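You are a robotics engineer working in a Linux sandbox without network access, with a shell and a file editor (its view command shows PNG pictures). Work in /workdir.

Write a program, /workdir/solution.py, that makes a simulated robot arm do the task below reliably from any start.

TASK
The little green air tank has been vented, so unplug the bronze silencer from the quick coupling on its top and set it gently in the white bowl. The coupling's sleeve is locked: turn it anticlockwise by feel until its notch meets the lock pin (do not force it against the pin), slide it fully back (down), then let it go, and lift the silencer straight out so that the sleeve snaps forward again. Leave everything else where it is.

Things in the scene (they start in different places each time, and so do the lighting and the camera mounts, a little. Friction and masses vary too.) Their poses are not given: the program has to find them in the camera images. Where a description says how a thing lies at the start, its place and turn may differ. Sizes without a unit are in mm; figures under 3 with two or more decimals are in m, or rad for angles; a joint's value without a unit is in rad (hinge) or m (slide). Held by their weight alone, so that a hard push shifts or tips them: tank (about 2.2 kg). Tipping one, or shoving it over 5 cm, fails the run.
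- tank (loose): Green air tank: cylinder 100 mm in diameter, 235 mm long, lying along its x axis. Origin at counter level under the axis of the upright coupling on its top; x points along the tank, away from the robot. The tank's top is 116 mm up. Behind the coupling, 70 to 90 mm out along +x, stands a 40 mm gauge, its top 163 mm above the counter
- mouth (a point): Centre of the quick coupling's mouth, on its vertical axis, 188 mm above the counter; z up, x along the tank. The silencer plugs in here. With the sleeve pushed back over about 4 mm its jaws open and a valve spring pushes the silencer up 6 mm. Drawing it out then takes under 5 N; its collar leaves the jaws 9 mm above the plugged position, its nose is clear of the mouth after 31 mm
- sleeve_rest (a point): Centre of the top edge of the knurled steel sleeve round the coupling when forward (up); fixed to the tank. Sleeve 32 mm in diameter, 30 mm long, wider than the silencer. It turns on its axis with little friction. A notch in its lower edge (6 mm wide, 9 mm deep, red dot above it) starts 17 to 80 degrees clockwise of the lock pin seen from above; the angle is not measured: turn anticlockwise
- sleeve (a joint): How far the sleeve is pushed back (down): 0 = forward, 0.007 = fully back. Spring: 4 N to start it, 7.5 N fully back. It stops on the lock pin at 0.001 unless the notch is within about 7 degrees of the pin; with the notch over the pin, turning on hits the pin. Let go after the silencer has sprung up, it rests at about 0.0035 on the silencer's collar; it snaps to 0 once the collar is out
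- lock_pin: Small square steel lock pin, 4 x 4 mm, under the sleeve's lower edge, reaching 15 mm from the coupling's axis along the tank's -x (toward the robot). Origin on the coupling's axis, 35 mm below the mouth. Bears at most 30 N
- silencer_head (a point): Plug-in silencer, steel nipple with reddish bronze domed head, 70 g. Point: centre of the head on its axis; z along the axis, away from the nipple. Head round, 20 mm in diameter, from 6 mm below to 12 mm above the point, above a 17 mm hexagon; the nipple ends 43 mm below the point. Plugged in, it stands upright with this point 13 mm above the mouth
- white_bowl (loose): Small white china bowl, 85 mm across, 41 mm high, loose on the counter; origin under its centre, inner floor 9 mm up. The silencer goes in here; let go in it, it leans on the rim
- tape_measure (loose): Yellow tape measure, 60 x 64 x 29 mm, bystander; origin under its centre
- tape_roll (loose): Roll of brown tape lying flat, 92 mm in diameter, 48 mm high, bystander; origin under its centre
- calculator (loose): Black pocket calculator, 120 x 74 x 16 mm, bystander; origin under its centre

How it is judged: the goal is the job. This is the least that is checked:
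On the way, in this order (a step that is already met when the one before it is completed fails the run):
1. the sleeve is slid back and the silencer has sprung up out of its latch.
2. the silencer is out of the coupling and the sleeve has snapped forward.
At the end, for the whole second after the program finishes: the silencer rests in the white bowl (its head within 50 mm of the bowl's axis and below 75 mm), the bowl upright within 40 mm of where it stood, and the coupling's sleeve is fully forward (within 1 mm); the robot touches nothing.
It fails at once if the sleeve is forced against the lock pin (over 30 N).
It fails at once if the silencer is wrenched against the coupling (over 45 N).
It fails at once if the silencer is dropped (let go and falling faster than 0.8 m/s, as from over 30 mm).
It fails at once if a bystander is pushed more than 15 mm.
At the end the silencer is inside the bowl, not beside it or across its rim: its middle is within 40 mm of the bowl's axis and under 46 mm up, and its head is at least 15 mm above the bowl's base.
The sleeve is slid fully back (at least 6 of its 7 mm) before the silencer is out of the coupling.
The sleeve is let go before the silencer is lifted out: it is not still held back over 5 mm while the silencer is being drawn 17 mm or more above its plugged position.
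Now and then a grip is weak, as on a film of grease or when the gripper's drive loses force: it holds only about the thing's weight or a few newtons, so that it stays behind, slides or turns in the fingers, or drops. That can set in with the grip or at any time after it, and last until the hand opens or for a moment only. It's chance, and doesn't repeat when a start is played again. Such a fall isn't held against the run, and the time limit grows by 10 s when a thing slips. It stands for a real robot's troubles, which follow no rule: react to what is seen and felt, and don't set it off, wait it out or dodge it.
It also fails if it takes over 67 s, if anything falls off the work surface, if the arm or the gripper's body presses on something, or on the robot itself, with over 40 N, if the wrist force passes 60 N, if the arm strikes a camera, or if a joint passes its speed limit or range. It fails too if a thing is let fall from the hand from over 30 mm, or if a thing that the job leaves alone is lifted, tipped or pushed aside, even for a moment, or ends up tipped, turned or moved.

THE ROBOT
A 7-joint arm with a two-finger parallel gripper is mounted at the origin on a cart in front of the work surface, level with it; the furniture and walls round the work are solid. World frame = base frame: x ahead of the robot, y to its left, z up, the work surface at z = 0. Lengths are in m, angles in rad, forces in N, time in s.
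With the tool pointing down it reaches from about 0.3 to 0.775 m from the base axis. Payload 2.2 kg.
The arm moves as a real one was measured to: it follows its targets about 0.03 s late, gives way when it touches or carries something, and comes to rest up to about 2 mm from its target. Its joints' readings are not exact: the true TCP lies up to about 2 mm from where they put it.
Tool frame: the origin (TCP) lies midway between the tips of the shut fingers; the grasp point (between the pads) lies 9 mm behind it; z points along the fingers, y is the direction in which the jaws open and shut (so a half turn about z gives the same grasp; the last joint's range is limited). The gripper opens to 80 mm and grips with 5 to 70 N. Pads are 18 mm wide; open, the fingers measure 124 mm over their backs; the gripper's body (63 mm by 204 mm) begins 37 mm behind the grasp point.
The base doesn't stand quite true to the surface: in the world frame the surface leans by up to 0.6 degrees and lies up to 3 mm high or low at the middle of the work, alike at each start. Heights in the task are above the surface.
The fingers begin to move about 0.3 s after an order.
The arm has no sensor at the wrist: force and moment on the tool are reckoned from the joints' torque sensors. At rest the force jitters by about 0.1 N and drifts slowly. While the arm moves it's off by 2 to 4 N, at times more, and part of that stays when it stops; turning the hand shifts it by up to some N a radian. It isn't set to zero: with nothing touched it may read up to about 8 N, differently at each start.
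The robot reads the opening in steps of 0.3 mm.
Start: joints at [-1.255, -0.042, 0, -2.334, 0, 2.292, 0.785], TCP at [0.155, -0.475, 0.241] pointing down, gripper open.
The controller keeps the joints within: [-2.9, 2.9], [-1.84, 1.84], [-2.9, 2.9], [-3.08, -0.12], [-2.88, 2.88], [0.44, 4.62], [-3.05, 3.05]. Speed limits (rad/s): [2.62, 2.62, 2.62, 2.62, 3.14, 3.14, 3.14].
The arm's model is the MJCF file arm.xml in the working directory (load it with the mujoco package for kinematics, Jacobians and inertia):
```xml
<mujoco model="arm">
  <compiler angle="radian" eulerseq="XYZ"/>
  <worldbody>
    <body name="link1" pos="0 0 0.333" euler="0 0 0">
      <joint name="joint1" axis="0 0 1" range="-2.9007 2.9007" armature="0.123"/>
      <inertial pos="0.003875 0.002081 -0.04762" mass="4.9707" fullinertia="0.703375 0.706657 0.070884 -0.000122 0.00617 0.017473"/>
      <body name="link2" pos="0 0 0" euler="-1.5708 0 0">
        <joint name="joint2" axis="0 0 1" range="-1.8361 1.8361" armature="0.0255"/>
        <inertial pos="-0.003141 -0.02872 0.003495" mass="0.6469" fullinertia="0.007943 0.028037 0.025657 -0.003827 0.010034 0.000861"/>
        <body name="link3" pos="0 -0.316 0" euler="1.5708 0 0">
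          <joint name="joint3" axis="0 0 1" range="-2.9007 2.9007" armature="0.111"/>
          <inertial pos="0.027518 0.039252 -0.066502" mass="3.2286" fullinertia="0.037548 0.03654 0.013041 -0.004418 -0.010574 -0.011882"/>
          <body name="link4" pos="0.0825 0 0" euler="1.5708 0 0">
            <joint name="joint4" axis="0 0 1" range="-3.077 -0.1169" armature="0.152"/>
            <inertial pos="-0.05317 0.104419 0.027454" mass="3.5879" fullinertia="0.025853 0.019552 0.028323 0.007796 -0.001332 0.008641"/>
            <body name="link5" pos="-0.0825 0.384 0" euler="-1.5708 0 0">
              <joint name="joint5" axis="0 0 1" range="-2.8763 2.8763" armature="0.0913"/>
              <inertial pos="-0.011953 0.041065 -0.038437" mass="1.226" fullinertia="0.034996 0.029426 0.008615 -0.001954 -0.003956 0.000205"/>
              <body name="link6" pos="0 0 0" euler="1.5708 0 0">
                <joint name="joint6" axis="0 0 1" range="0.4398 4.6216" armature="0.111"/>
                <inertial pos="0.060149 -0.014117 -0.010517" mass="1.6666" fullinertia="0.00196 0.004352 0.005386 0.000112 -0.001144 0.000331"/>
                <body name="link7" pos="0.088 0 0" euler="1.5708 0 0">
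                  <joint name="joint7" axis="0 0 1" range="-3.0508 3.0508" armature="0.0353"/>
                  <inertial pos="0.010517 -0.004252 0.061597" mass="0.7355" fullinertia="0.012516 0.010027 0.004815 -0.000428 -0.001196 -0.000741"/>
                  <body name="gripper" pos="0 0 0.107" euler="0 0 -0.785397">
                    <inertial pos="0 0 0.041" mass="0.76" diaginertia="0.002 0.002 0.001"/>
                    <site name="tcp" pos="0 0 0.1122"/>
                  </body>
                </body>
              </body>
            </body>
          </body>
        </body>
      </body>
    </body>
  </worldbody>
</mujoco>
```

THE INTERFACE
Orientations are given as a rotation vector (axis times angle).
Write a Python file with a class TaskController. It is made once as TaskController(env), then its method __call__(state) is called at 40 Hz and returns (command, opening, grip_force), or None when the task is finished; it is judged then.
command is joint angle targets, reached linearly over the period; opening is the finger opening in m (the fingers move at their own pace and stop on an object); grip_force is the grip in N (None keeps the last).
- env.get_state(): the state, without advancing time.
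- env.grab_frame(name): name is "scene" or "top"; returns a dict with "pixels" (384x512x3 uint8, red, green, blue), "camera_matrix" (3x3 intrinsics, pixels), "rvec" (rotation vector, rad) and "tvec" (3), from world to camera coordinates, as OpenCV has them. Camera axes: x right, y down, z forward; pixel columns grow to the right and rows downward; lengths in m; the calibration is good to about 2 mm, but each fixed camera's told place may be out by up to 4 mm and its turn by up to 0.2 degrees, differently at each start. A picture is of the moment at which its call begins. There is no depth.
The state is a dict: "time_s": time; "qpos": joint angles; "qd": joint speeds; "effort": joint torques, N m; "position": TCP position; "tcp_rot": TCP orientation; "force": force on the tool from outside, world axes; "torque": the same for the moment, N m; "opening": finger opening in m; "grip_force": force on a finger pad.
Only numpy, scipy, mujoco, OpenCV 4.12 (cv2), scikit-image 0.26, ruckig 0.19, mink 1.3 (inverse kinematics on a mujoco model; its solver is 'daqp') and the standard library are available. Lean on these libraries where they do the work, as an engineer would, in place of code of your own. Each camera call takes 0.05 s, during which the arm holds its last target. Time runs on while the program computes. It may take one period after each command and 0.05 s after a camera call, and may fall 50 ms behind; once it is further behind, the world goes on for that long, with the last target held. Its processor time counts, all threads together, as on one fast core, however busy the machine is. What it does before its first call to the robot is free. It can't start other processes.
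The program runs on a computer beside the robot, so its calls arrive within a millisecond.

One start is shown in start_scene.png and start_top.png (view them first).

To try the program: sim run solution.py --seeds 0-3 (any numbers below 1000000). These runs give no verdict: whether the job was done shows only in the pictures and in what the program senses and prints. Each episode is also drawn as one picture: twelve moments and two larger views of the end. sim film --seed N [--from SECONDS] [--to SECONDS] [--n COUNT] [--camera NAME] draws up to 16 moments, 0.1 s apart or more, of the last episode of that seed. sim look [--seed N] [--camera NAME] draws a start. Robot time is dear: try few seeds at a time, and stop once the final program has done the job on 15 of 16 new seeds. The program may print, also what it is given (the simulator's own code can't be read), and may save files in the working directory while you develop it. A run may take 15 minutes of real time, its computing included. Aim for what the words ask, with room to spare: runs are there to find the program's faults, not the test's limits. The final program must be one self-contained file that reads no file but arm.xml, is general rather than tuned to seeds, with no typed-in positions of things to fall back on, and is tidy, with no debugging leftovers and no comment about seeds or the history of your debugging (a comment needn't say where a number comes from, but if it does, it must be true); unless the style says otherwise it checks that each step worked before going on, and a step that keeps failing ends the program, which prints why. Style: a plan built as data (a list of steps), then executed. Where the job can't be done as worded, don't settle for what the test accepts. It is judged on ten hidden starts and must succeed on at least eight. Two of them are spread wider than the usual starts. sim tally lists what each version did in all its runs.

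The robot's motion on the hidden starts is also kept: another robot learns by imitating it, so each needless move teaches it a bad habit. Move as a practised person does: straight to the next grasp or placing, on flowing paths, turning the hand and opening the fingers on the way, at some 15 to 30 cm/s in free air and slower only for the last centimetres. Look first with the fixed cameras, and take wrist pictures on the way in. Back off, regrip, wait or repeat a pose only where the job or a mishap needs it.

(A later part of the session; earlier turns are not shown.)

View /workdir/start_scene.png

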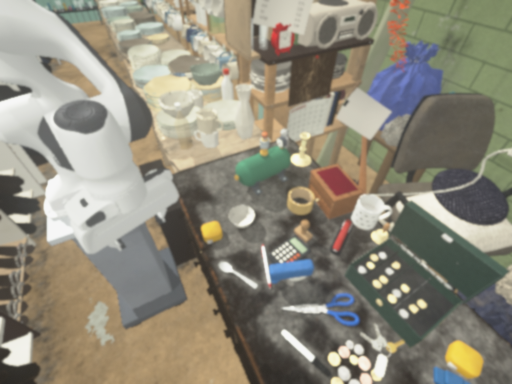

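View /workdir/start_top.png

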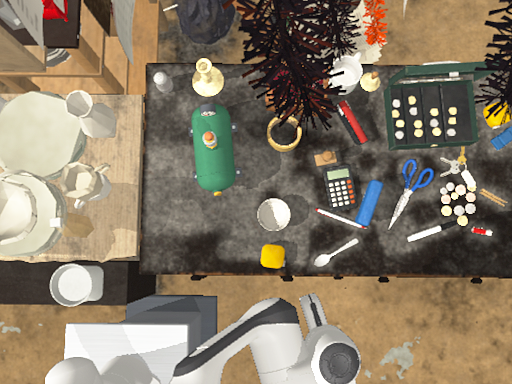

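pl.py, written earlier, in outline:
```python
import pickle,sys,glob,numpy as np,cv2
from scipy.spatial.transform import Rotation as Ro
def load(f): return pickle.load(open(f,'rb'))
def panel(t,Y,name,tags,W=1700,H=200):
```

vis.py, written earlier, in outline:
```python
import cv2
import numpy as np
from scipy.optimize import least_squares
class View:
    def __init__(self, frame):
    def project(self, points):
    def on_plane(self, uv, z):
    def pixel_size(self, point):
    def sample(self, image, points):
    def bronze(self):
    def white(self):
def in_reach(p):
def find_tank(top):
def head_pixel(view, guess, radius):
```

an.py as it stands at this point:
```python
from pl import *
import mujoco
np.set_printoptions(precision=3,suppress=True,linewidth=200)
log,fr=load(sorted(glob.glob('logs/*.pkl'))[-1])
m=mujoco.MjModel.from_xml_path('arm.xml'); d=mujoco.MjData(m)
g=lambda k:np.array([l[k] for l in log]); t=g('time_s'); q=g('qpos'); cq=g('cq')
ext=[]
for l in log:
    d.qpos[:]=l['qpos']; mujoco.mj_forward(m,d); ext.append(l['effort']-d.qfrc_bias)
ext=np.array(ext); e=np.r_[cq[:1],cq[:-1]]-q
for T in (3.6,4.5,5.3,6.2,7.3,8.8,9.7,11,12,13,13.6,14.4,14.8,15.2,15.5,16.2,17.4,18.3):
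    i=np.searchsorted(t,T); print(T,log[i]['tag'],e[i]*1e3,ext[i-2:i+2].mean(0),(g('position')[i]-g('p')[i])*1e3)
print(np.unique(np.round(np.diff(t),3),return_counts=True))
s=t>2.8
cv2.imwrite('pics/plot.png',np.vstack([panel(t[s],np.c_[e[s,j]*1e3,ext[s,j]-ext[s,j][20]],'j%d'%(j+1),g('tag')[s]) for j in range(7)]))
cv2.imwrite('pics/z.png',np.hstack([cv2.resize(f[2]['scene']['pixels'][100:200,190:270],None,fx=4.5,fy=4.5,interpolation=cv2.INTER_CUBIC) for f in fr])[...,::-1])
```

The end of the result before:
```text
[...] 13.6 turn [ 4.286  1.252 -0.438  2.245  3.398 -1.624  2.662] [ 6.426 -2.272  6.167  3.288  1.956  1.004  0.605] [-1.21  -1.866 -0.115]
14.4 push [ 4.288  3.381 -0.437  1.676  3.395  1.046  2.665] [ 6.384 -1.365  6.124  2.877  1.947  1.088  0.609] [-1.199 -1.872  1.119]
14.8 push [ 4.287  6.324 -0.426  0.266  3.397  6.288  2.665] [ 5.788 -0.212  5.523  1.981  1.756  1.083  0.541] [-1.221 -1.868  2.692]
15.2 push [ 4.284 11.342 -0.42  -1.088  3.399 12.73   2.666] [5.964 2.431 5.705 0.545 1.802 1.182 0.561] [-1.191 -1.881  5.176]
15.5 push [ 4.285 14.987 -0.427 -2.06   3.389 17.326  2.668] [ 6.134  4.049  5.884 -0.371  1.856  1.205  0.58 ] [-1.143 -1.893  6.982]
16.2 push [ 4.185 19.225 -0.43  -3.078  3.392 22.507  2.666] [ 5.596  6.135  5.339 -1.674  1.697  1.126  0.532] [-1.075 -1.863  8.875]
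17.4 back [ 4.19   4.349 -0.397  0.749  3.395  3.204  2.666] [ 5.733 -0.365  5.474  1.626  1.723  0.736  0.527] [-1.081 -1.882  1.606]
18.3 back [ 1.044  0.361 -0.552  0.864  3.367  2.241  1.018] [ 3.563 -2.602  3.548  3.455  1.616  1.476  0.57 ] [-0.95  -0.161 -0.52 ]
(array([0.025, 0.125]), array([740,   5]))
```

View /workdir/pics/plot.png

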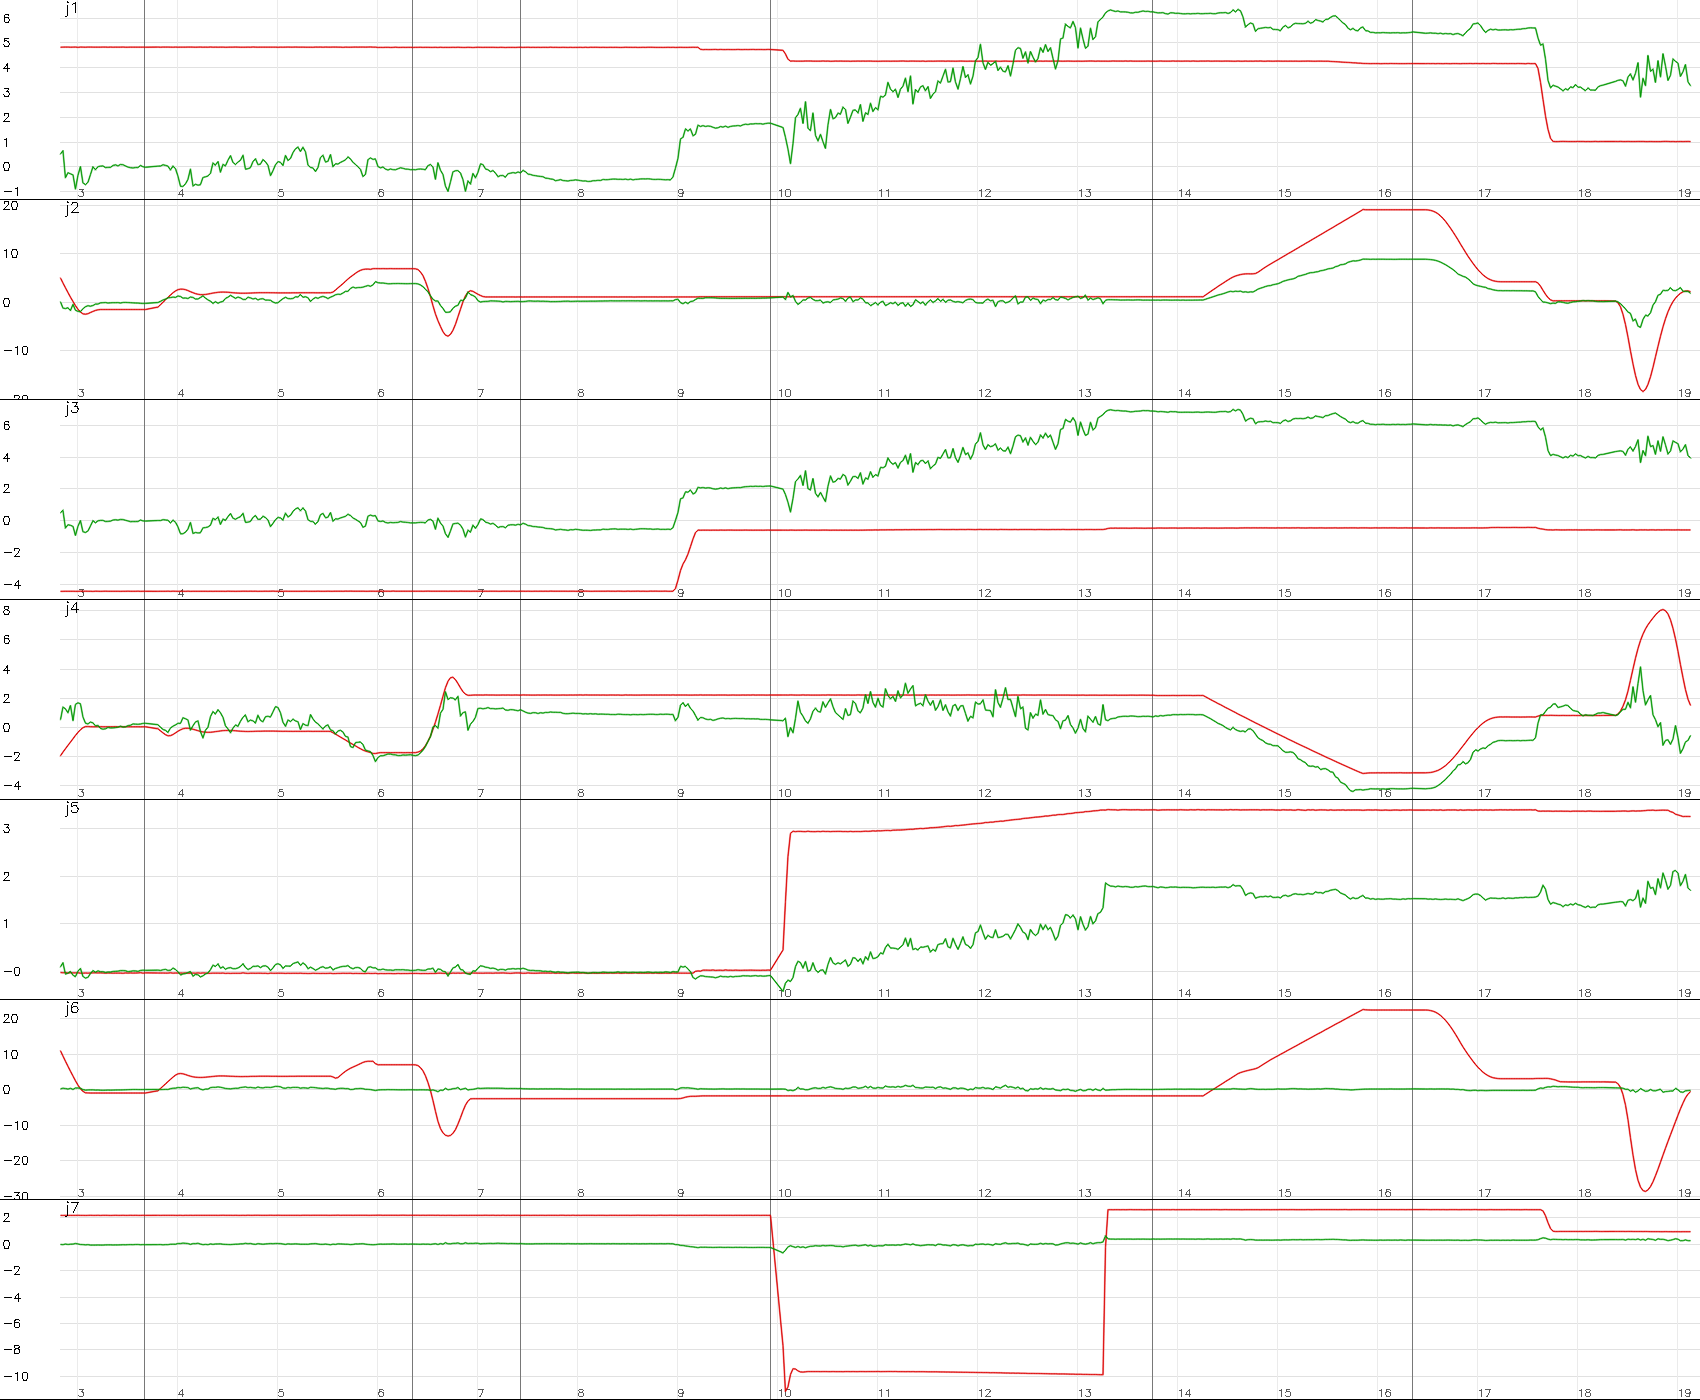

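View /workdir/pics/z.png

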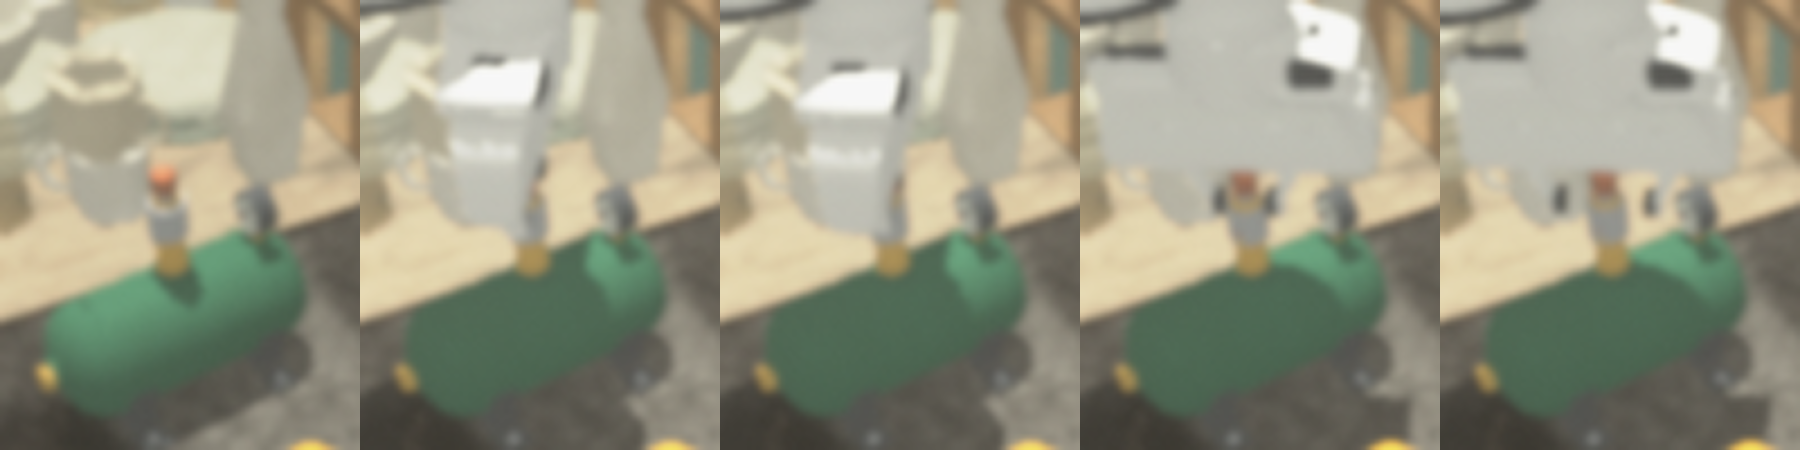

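```bash
cd /workdir; cat > e2.txt <<'E'
class TaskController(Base):
    def fl(s,a=0.3):
        s.p[:2]+=a*(s.st['position'][:2]-s.p[:2])
    def run(s):
        h=s.locate(); f=s.frames[-1][2]
        b=find_bowl(View(f['top']),View(f['scene']))[1][:2]
        Z=lambda:s.st['position'][2]
        s.tag='go'; s.open=0.052
        yield from s.move(np.r_[h,0.245],-0.35,2.2)
        yield from s.move(np.r_[h,0.176],-0.35,0.8)
        s.tag='palm'; hist=[]
        while s.p[2]>0.158:
            s.p[2]-=0.015*DT; hist.append(Z()-s.p[2]); yield
            if len(hist)>12 and hist[-1]-hist[-5]>0.0009: break
        zt=Z(); print('palm',zt,h)
        s.tag='up'
        yield from s.move(np.r_[h,zt+0.0145],s.yaw,0.5)
        s.tag='close'; s.grip=20
        while s.st['grip_force']<15:
            s.open=max(0.02,s.open-0.03*DT); 
            if s.st['grip_force']>0.1: s.fl()
            yield
        for i in range(8): s.fl(); yield
        z0=Z(); p0=s.st['position'].copy(); print('grip',z0,p0[:2]-h,s.st['opening'])
        s.tag='press'
        while s.p[2]>Z()-0.0055 and s.p[2]>z0-0.012:
            s.p[2]-=0.015*DT; s.fl(); yield
        yield from s.wait(0.3); z1=Z(); y0=s.yaw
        s.tag='turn'
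        while s.yaw-y0<np.radians(95) and Z()>z1-0.001:
            s.yaw+=0.45*DT; s.fl(); yield
        print('turned',np.degrees(s.yaw-y0),z0-z1,s.st['position'][:2]-p0[:2])
        s.tag='hold'; yield from s.wait(0.3)
        s.tag='push'
        while s.p[2]>Z()-0.009 and s.p[2]>z0-0.02:
            s.p[2]-=0.012*DT; s.fl(); yield
        yield from s.wait(0.3); print('travel',z0-Z())
        s.tag='back'; c=s.st['position'][:2].copy()
        yield from s.move(np.r_[c,z0-0.0035],s.yaw,0.5)
        s.open=0.042; yield from s.wait(0.6); s.snap()
        s.tag='tohead'
        yield from s.move(np.r_[c,zt+0.032],s.yaw,0.5)
        s.tag='grip'; s.grip=20
        while s.st['grip_force']<15 and s.st['opening']>0.01:
            s.open=max(0.005,s.open-0.04*DT)
            if s.st['grip_force']>0.1: s.fl()
            yield
        print('head',s.st['opening'])
        s.tag='pull'; z2=s.p[2]; f0=s.st['force'][2]
        while s.p[2]<z2+0.04:
            s.p[2]+=0.03*DT; yield
            if s.st['force'][2]-f0<-12: print('latched'); s.open=0.05; yield from s.wait(1); return
        s.snap()
        s.tag='carry'
        yield from s.move(np.r_[b,s.p[2]],0.9,1.4)
        yield from s.move(np.r_[b,0.056],s.yaw,1.2)
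        s.tag='down';hist=[]
        while s.p[2]>0.03:
            s.p[2]-=0.015*DT; hist.append(Z()-s.p[2]); yield
            if len(hist)>12 and hist[-1]-hist[-5]>0.0009: break
        print('floor',Z(),b); s.p[2]=Z()
        s.open=0.04; yield from s.wait(0.8); s.snap()
        yield from s.move(np.r_[b,0.2],s.yaw,1); s.snap()
E
cat vis.py base.txt e2.txt > e2.py; sim run e2.py --seeds 0-2; ls logs; python pl.py - 2.8 14
```

View /workdir/pics/plot.png

```text
seed 0: ran (21.1 s)
  peaks (forces smoothed over 0.04 s; joint_speed as a share of its limit): {'wrist_N': 20.19, 'joint_speed': 0.32}
  printed:
    top [ 0.47327636 -0.17397149  0.204     ] scene [ 0.47088255 -0.16876092  0.204     ] fused [ 0.47171646 -0.17234545]
    palm 0.1650939481959451 [ 0.47171646 -0.17234545]
    grip 0.17924386937763684 [-0.00148255 -0.00184566] 0.031255
    turned 59.94570931556234 0.0017251116773443487 [-7.74921371e-05 -1.89062385e-04]
    travel 0.007610941592687881
    head 0.019410999999999998
    floor 0.04213673673661513 [ 0.38927194 -0.38854572]
seed 1: ran (19.31 s, 0.08 s of it while the program computed)
  peaks (forces smoothed over 0.04 s; joint_speed as a share of its limit): {'wrist_N': 16.65, 'joint_speed': 0.62}
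  printed:
    top [ 0.63062199 -0.12485772  0.204     ] scene [ 0.6363703  -0.12763645  0.204     ] fused [ 0.63351876 -0.12626826]
    palm 0.16598899969386094 [ 0.63351876 -0.12626826]
    grip 0.17984199710696738 [-0.0009868  -0.00179982] 0.031255
    turned 14.180705429487872 0.001721292040264194 [-0.00040011 -0.00044558]
    travel 0.007691319611158293
    head 0.019410999999999998
    floor 0.042696895233561113 [ 0.53068083 -0.36679246]
seed 2: ran (20.08 s, 0.08 s of it while the program computed)
  peaks (forces smoothed over 0.04 s; joint_speed as a share of its limit): {'wrist_N': 17.07, 'joint_speed': 0.45}
  printed:
    top [ 0.57796675 -0.24678893  0.204     ] scene [ 0.57176152 -0.24547182  0.204     ] fused [ 0.57501896 -0.24576997]
    palm 0.16606051798973231 [ 0.57501896 -0.24576997]
    grip 0.17995653436845047 [-0.00144897 -0.00183101] 0.031255
    turned 31.58429845658663 0.0017382319247751798 [-8.51913238e-05 -6.28361053e-04]
    travel 0.007695298827283564
    head 0.019410999999999998
    floor 0.04167951409332768 [ 0.3938866  -0.35381228]
seed 0 drawn, picture: /workdir/pics/film_16_0.png
seed 1 drawn, picture: /workdir/pics/film_16_1.png
seed 2 drawn, picture: /workdir/pics/film_16_2.png
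3 run
e_1799215021.03.pkl
e_1799215280.68.pkl
e_1799215282.75.pkl
e_1799215283.87.pkl
```

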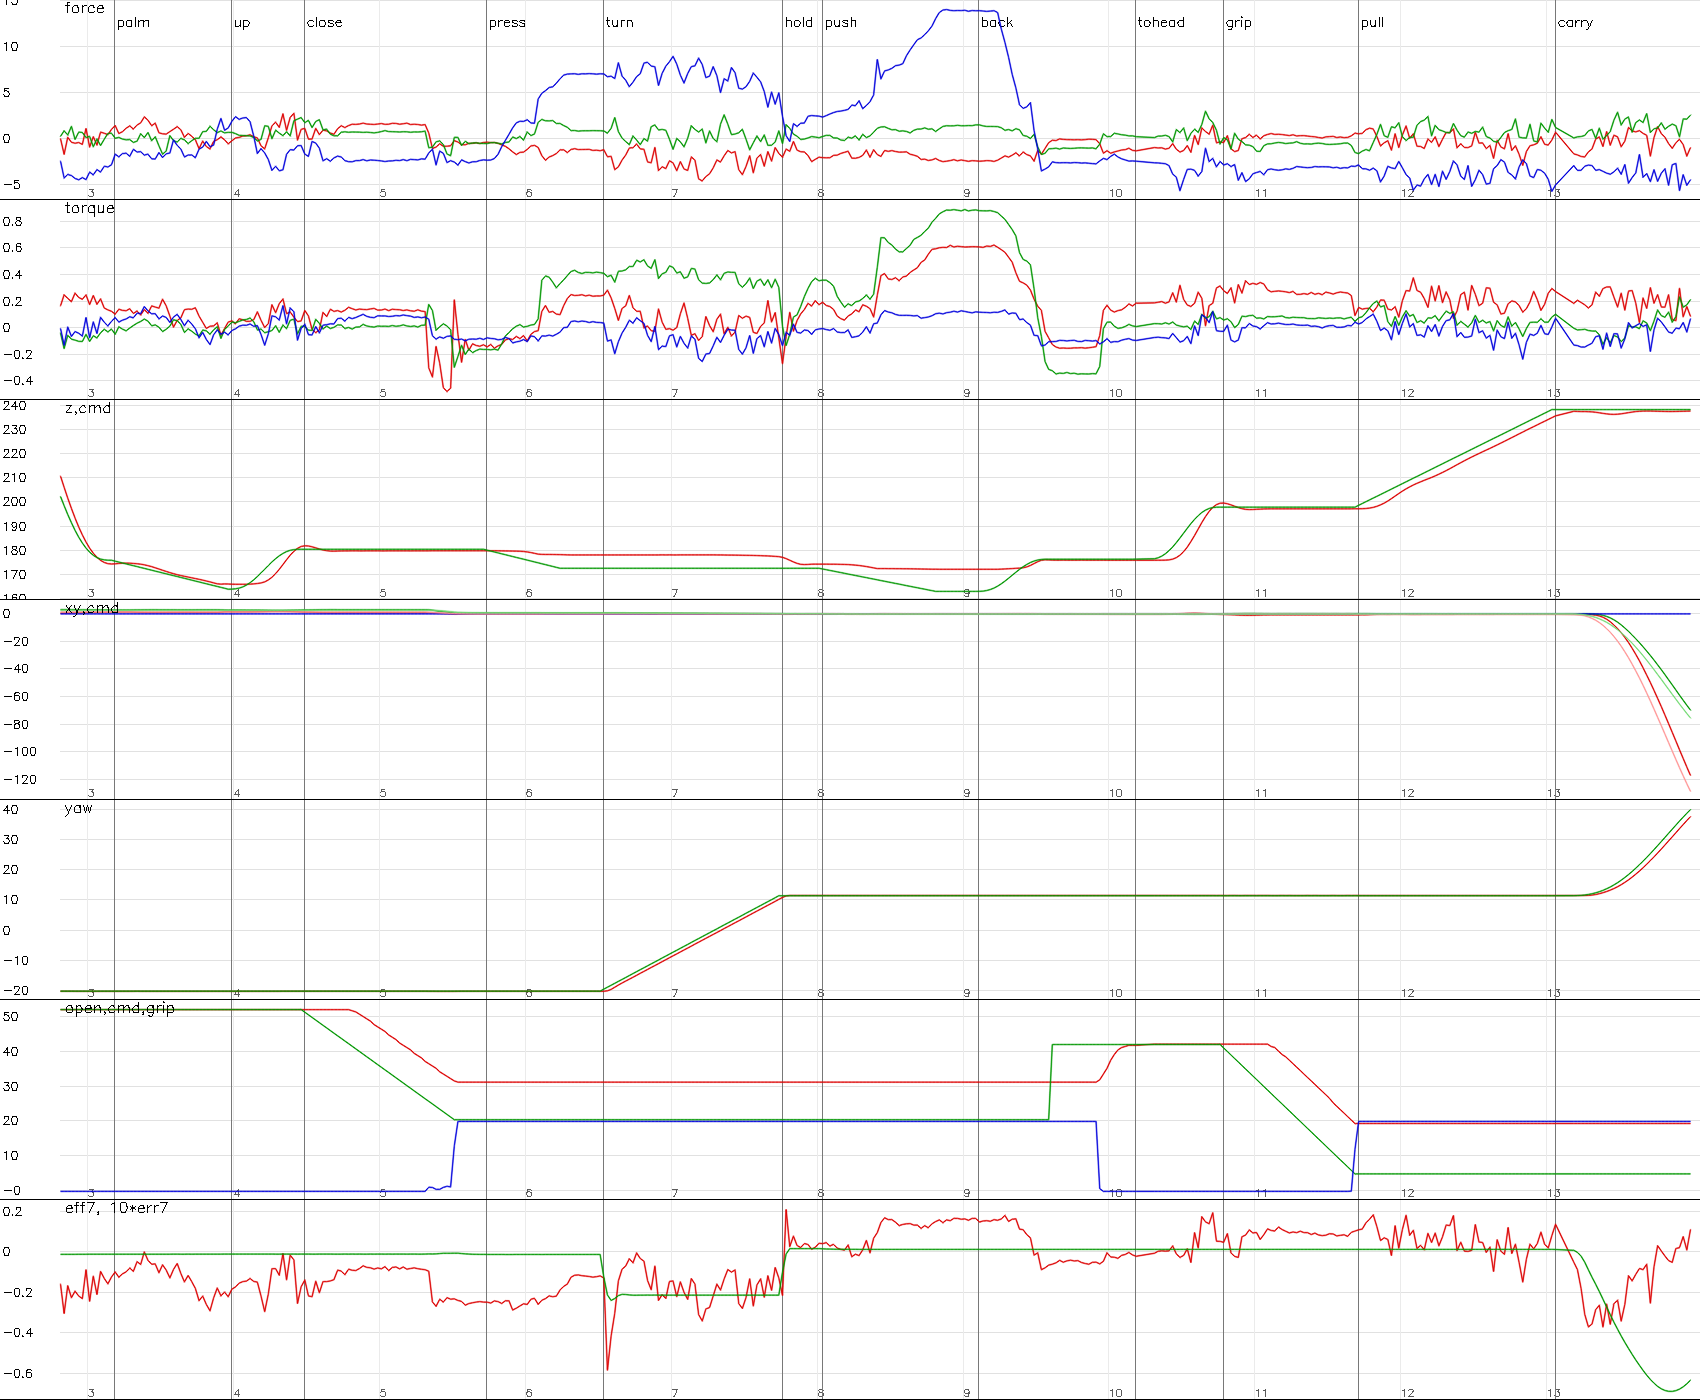

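```bash
cd /workdir; cat > an.py <<'E'
from pl import *
from vis import View
P=[];Z=[]
for f in sorted(glob.glob('logs/*.pkl'))[-3:]:
    log,fr=load(f)
    for tags in (('palm','up','close'),('press','turn','hold','push','back')):
        L=[l for l in log if l['tag'] in tags]
        g=lambda k:np.array([l[k] for l in L]); t=g('time_s')
        P.append(panel(t,np.c_[g('position')[:,2]*1e3,g('p')[:,2]*1e3,g('force')[:,2]+170],'force',g('tag'),H=260))
    b=fr[-1][1]['position']*[1,1,0]+[0,0,.03]
    row=[]
    for k,n in ((1,'scene'),(2,'scene'),(3,'scene'),(4,'scene'),(4,'top')):
        v=View(fr[k][2][n]); u,w=v.project(b if k>2 else fr[k][1]['position']).astype(int)
        row.append(cv2.resize(v.rgb[w-25:w+25,u-25:u+25],None,fx=6,fy=6,interpolation=cv2.INTER_CUBIC))
    Z.append(np.hstack(row))
cv2.imwrite('pics/plot.png',np.vstack(P)); cv2.imwrite('pics/z.png',np.vstack(Z)[...,::-1])
E
python an.py
```

View /workdir/pics/plot.png

View /workdir/pics/z.png

View /workdir/pics/film_16_2.png

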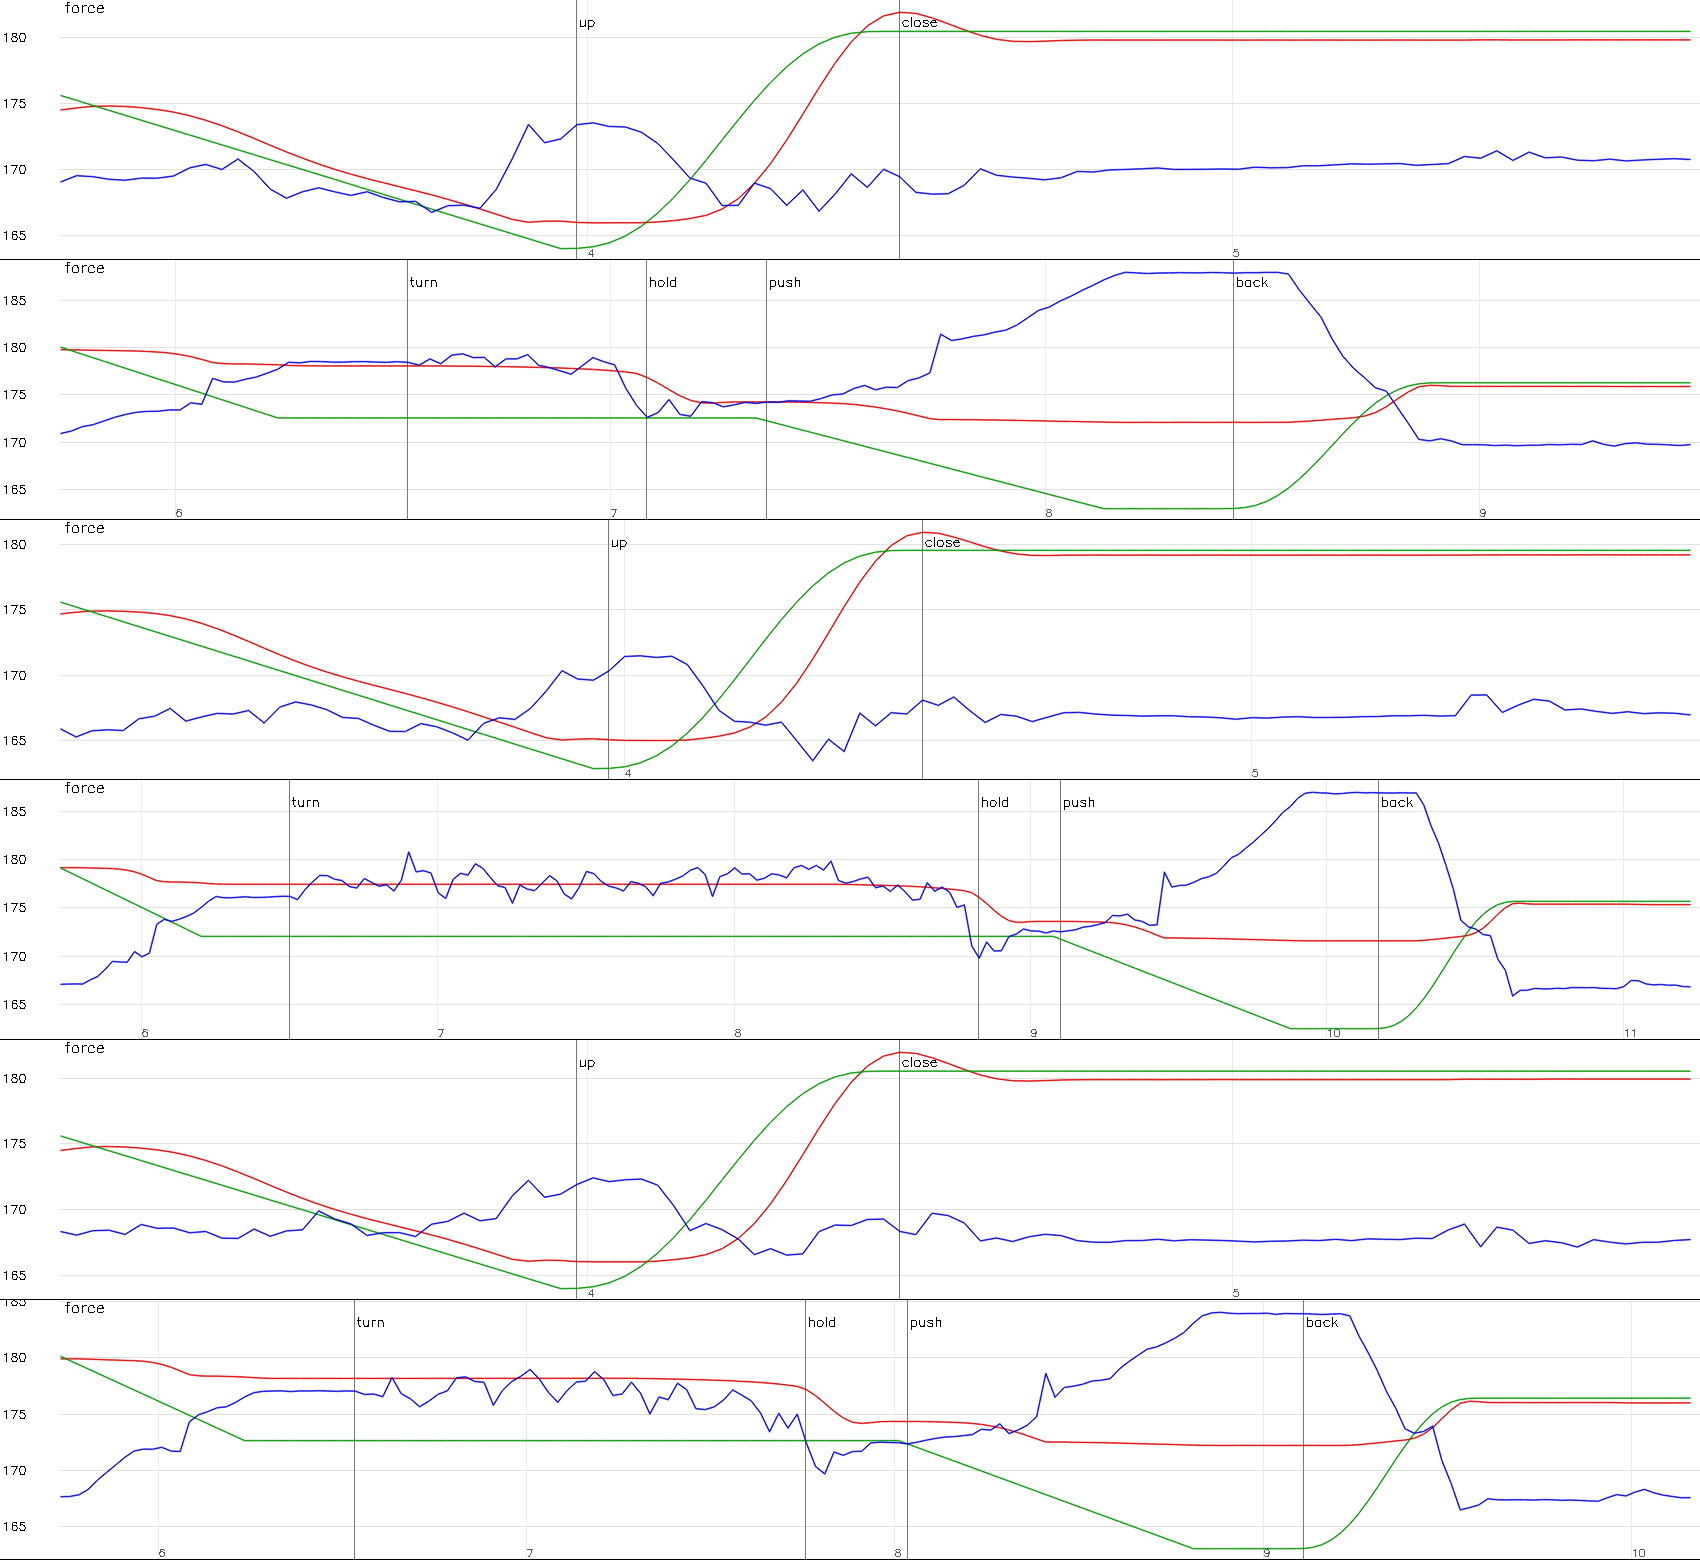

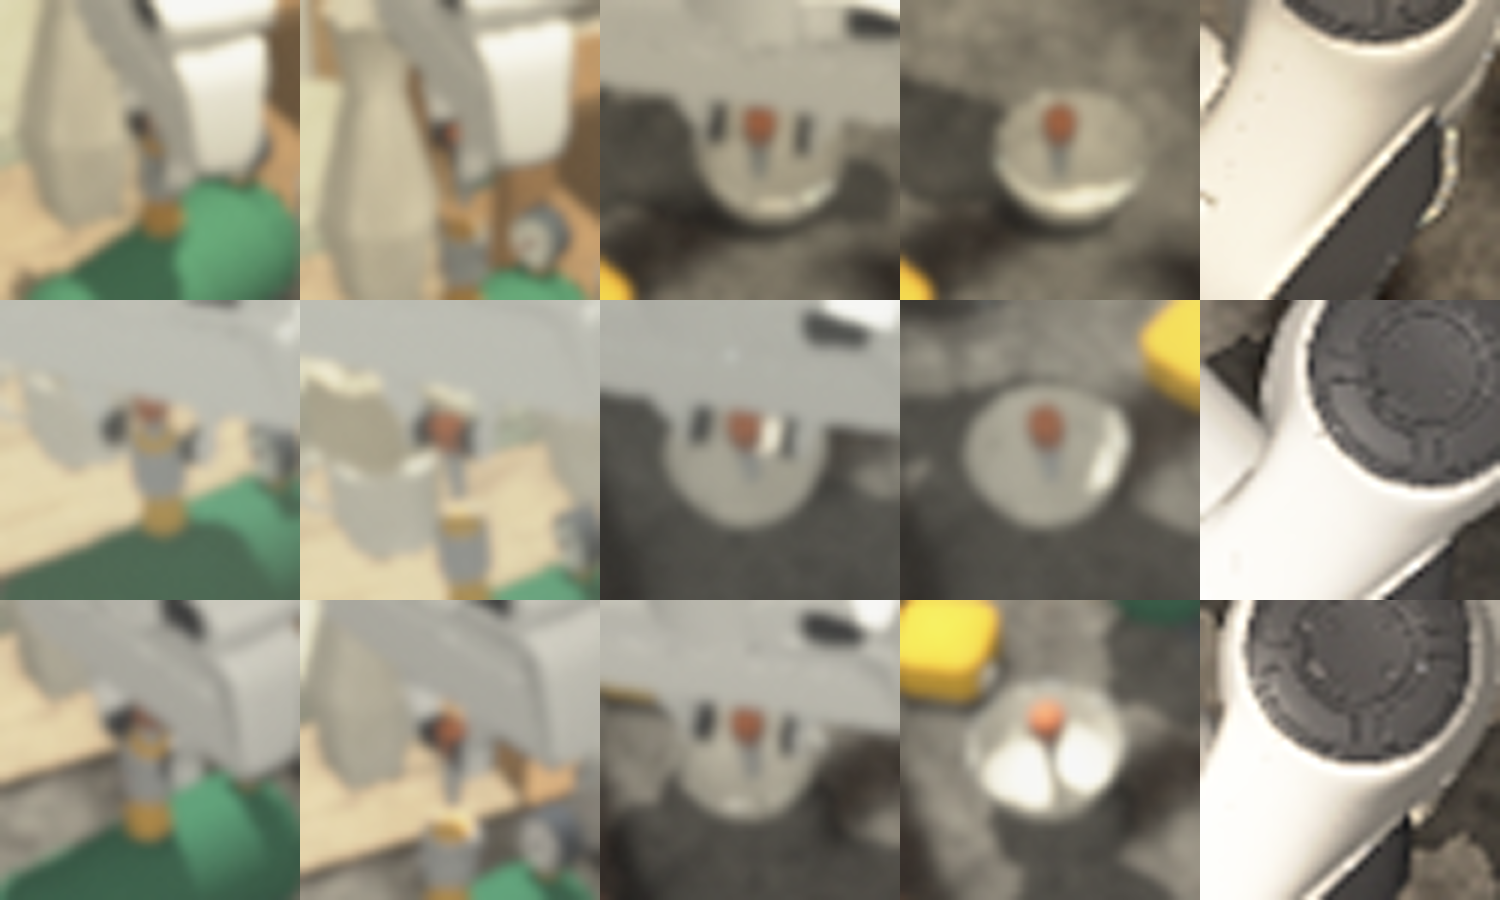

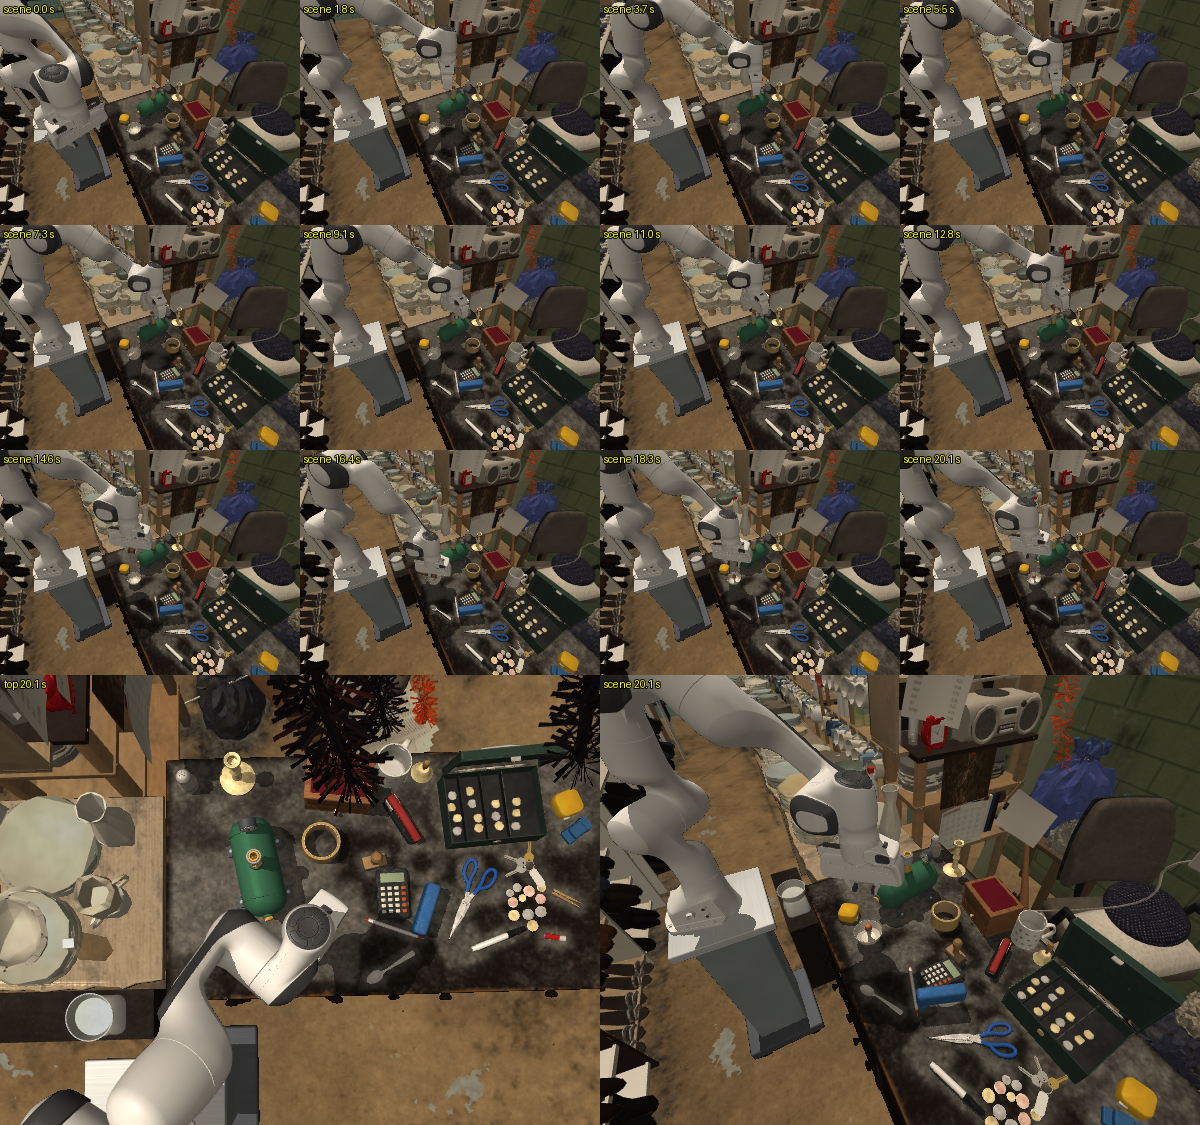

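```bash
cd /workdir; cat > e3.txt <<'E'
class TaskController(Base):
    def fl(s,a=0.3):
        s.p[:2]+=a*(s.st['position'][:2]-s.p[:2])
    def run(s):
        h=s.locate()
        Z=lambda:s.st['position'][2]
        s.tag='go'; s.open=0.052
        yield from s.move(np.r_[h,0.245],-0.35,2.0)
        yield from s.move(np.r_[h,0.176],-0.35,0.7)
        s.tag='palm'; hist=[]
        while s.p[2]>0.158:
            s.p[2]-=0.015*DT; hist.append(Z()-s.p[2]); yield
            if len(hist)>12 and hist[-1]-hist[-5]>0.0009: break
        zt=Z()
        for yaw in (-0.35,1.22):
            s.tag='up'; s.open=0.052
            yield from s.move(np.r_[s.p[:2],zt+0.0145],yaw,0.9 if yaw>0 else 0.4)
            s.tag='close'; s.grip=20
            while s.st['grip_force']<15:
                s.open=max(0.02,s.open-0.04*DT); 
                if s.st['grip_force']>0.1: s.fl()
                yield
            for i in range(4): s.fl(); yield
            if yaw<0: s.open=0.052; yield from s.wait(0.5)
        e=s.st['position'][:2]-h
        print('RES palm %.1f'%(zt*1e3),h.round(3),'err xy',(e*1e3).round(1),'tool',(down(-0.35)[:2,:2].T@e*1e3).round(1))
E
cat vis.py base.txt e3.txt > e3.py; sim run e3.py --seeds 3-9 | grep -E "RES|top|peaks"
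```

```text
  peaks (forces smoothed over 0.04 s; joint_speed as a share of its limit): {'wrist_N': 4.03, 'joint_speed': 1.05}
    top [ 0.59335486 -0.19347979  0.204     ] scene [ 0.59216773 -0.19210055  0.204     ] fused [ 0.59267208 -0.19294444]
    RES palm 166.0 [ 0.593 -0.193] err xy [0.9 2.2] tool [ 0.1 -2.4]
  peaks (forces smoothed over 0.04 s; joint_speed as a share of its limit): {'wrist_N': 5.42, 'joint_speed': 1.05}
    top [ 0.50269727 -0.15864621  0.204     ] scene [ 0.50136639 -0.15969809  0.204     ] fused [ 0.50215357 -0.15885339]
    RES palm 165.2 [ 0.502 -0.159] err xy [2.  1.3] tool [ 1.4 -1.9]
  peaks (forces smoothed over 0.04 s; joint_speed as a share of its limit): {'wrist_N': 4.88, 'joint_speed': 1.05}
    top [ 0.59064476 -0.12400182  0.204     ] scene [ 0.59327232 -0.12047505  0.204     ] fused [ 0.59145691 -0.12327229]
    RES palm 165.7 [ 0.591 -0.123] err xy [0.5 0.3] tool [ 0.3 -0.5]
  peaks (forces smoothed over 0.04 s; joint_speed as a share of its limit): {'wrist_N': 4.11, 'joint_speed': 1.05}
    top [ 0.4815773  -0.19560664  0.204     ] scene [ 0.48152338 -0.19429796  0.204     ] fused [ 0.48145369 -0.19520622]
    RES palm 165.2 [ 0.481 -0.195] err xy [-0.3  0.2] tool [-0.4 -0.1]
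  peaks (forces smoothed over 0.04 s; joint_speed as a share of its limit): {'wrist_N': 4.01, 'joint_speed': 1.05}
    top [ 0.59242461 -0.1294559   0.204     ] scene [ 0.59111003 -0.12741017  0.204     ] fused [ 0.59159766 -0.12874923]
    RES palm 165.7 [ 0.592 -0.129] err xy [-0.1 -0.9] tool [0.2 0.9]
  peaks (forces smoothed over 0.04 s; joint_speed as a share of its limit): {'wrist_N': 4.12, 'joint_speed': 1.04}
    top [ 0.41044362 -0.17193864  0.204     ] scene [ 0.41347565 -0.16941685  0.204     ] fused [ 0.41173788 -0.17141076]
    RES palm 164.8 [ 0.412 -0.171] err xy [-0.4  0.2] tool [-0.4 -0. ]
  peaks (forces smoothed over 0.04 s; joint_speed as a share of its limit): {'wrist_N': 4.16, 'joint_speed': 1.05}
    top [ 0.53893065 -0.14527846  0.204     ] scene [ 0.53383168 -0.13884657  0.204     ] fused [ 0.5359431  -0.14298772]
    RES palm 165.4 [ 0.536 -0.143] err xy [-1.8 -3.5] tool [-0.5  3.9]
```

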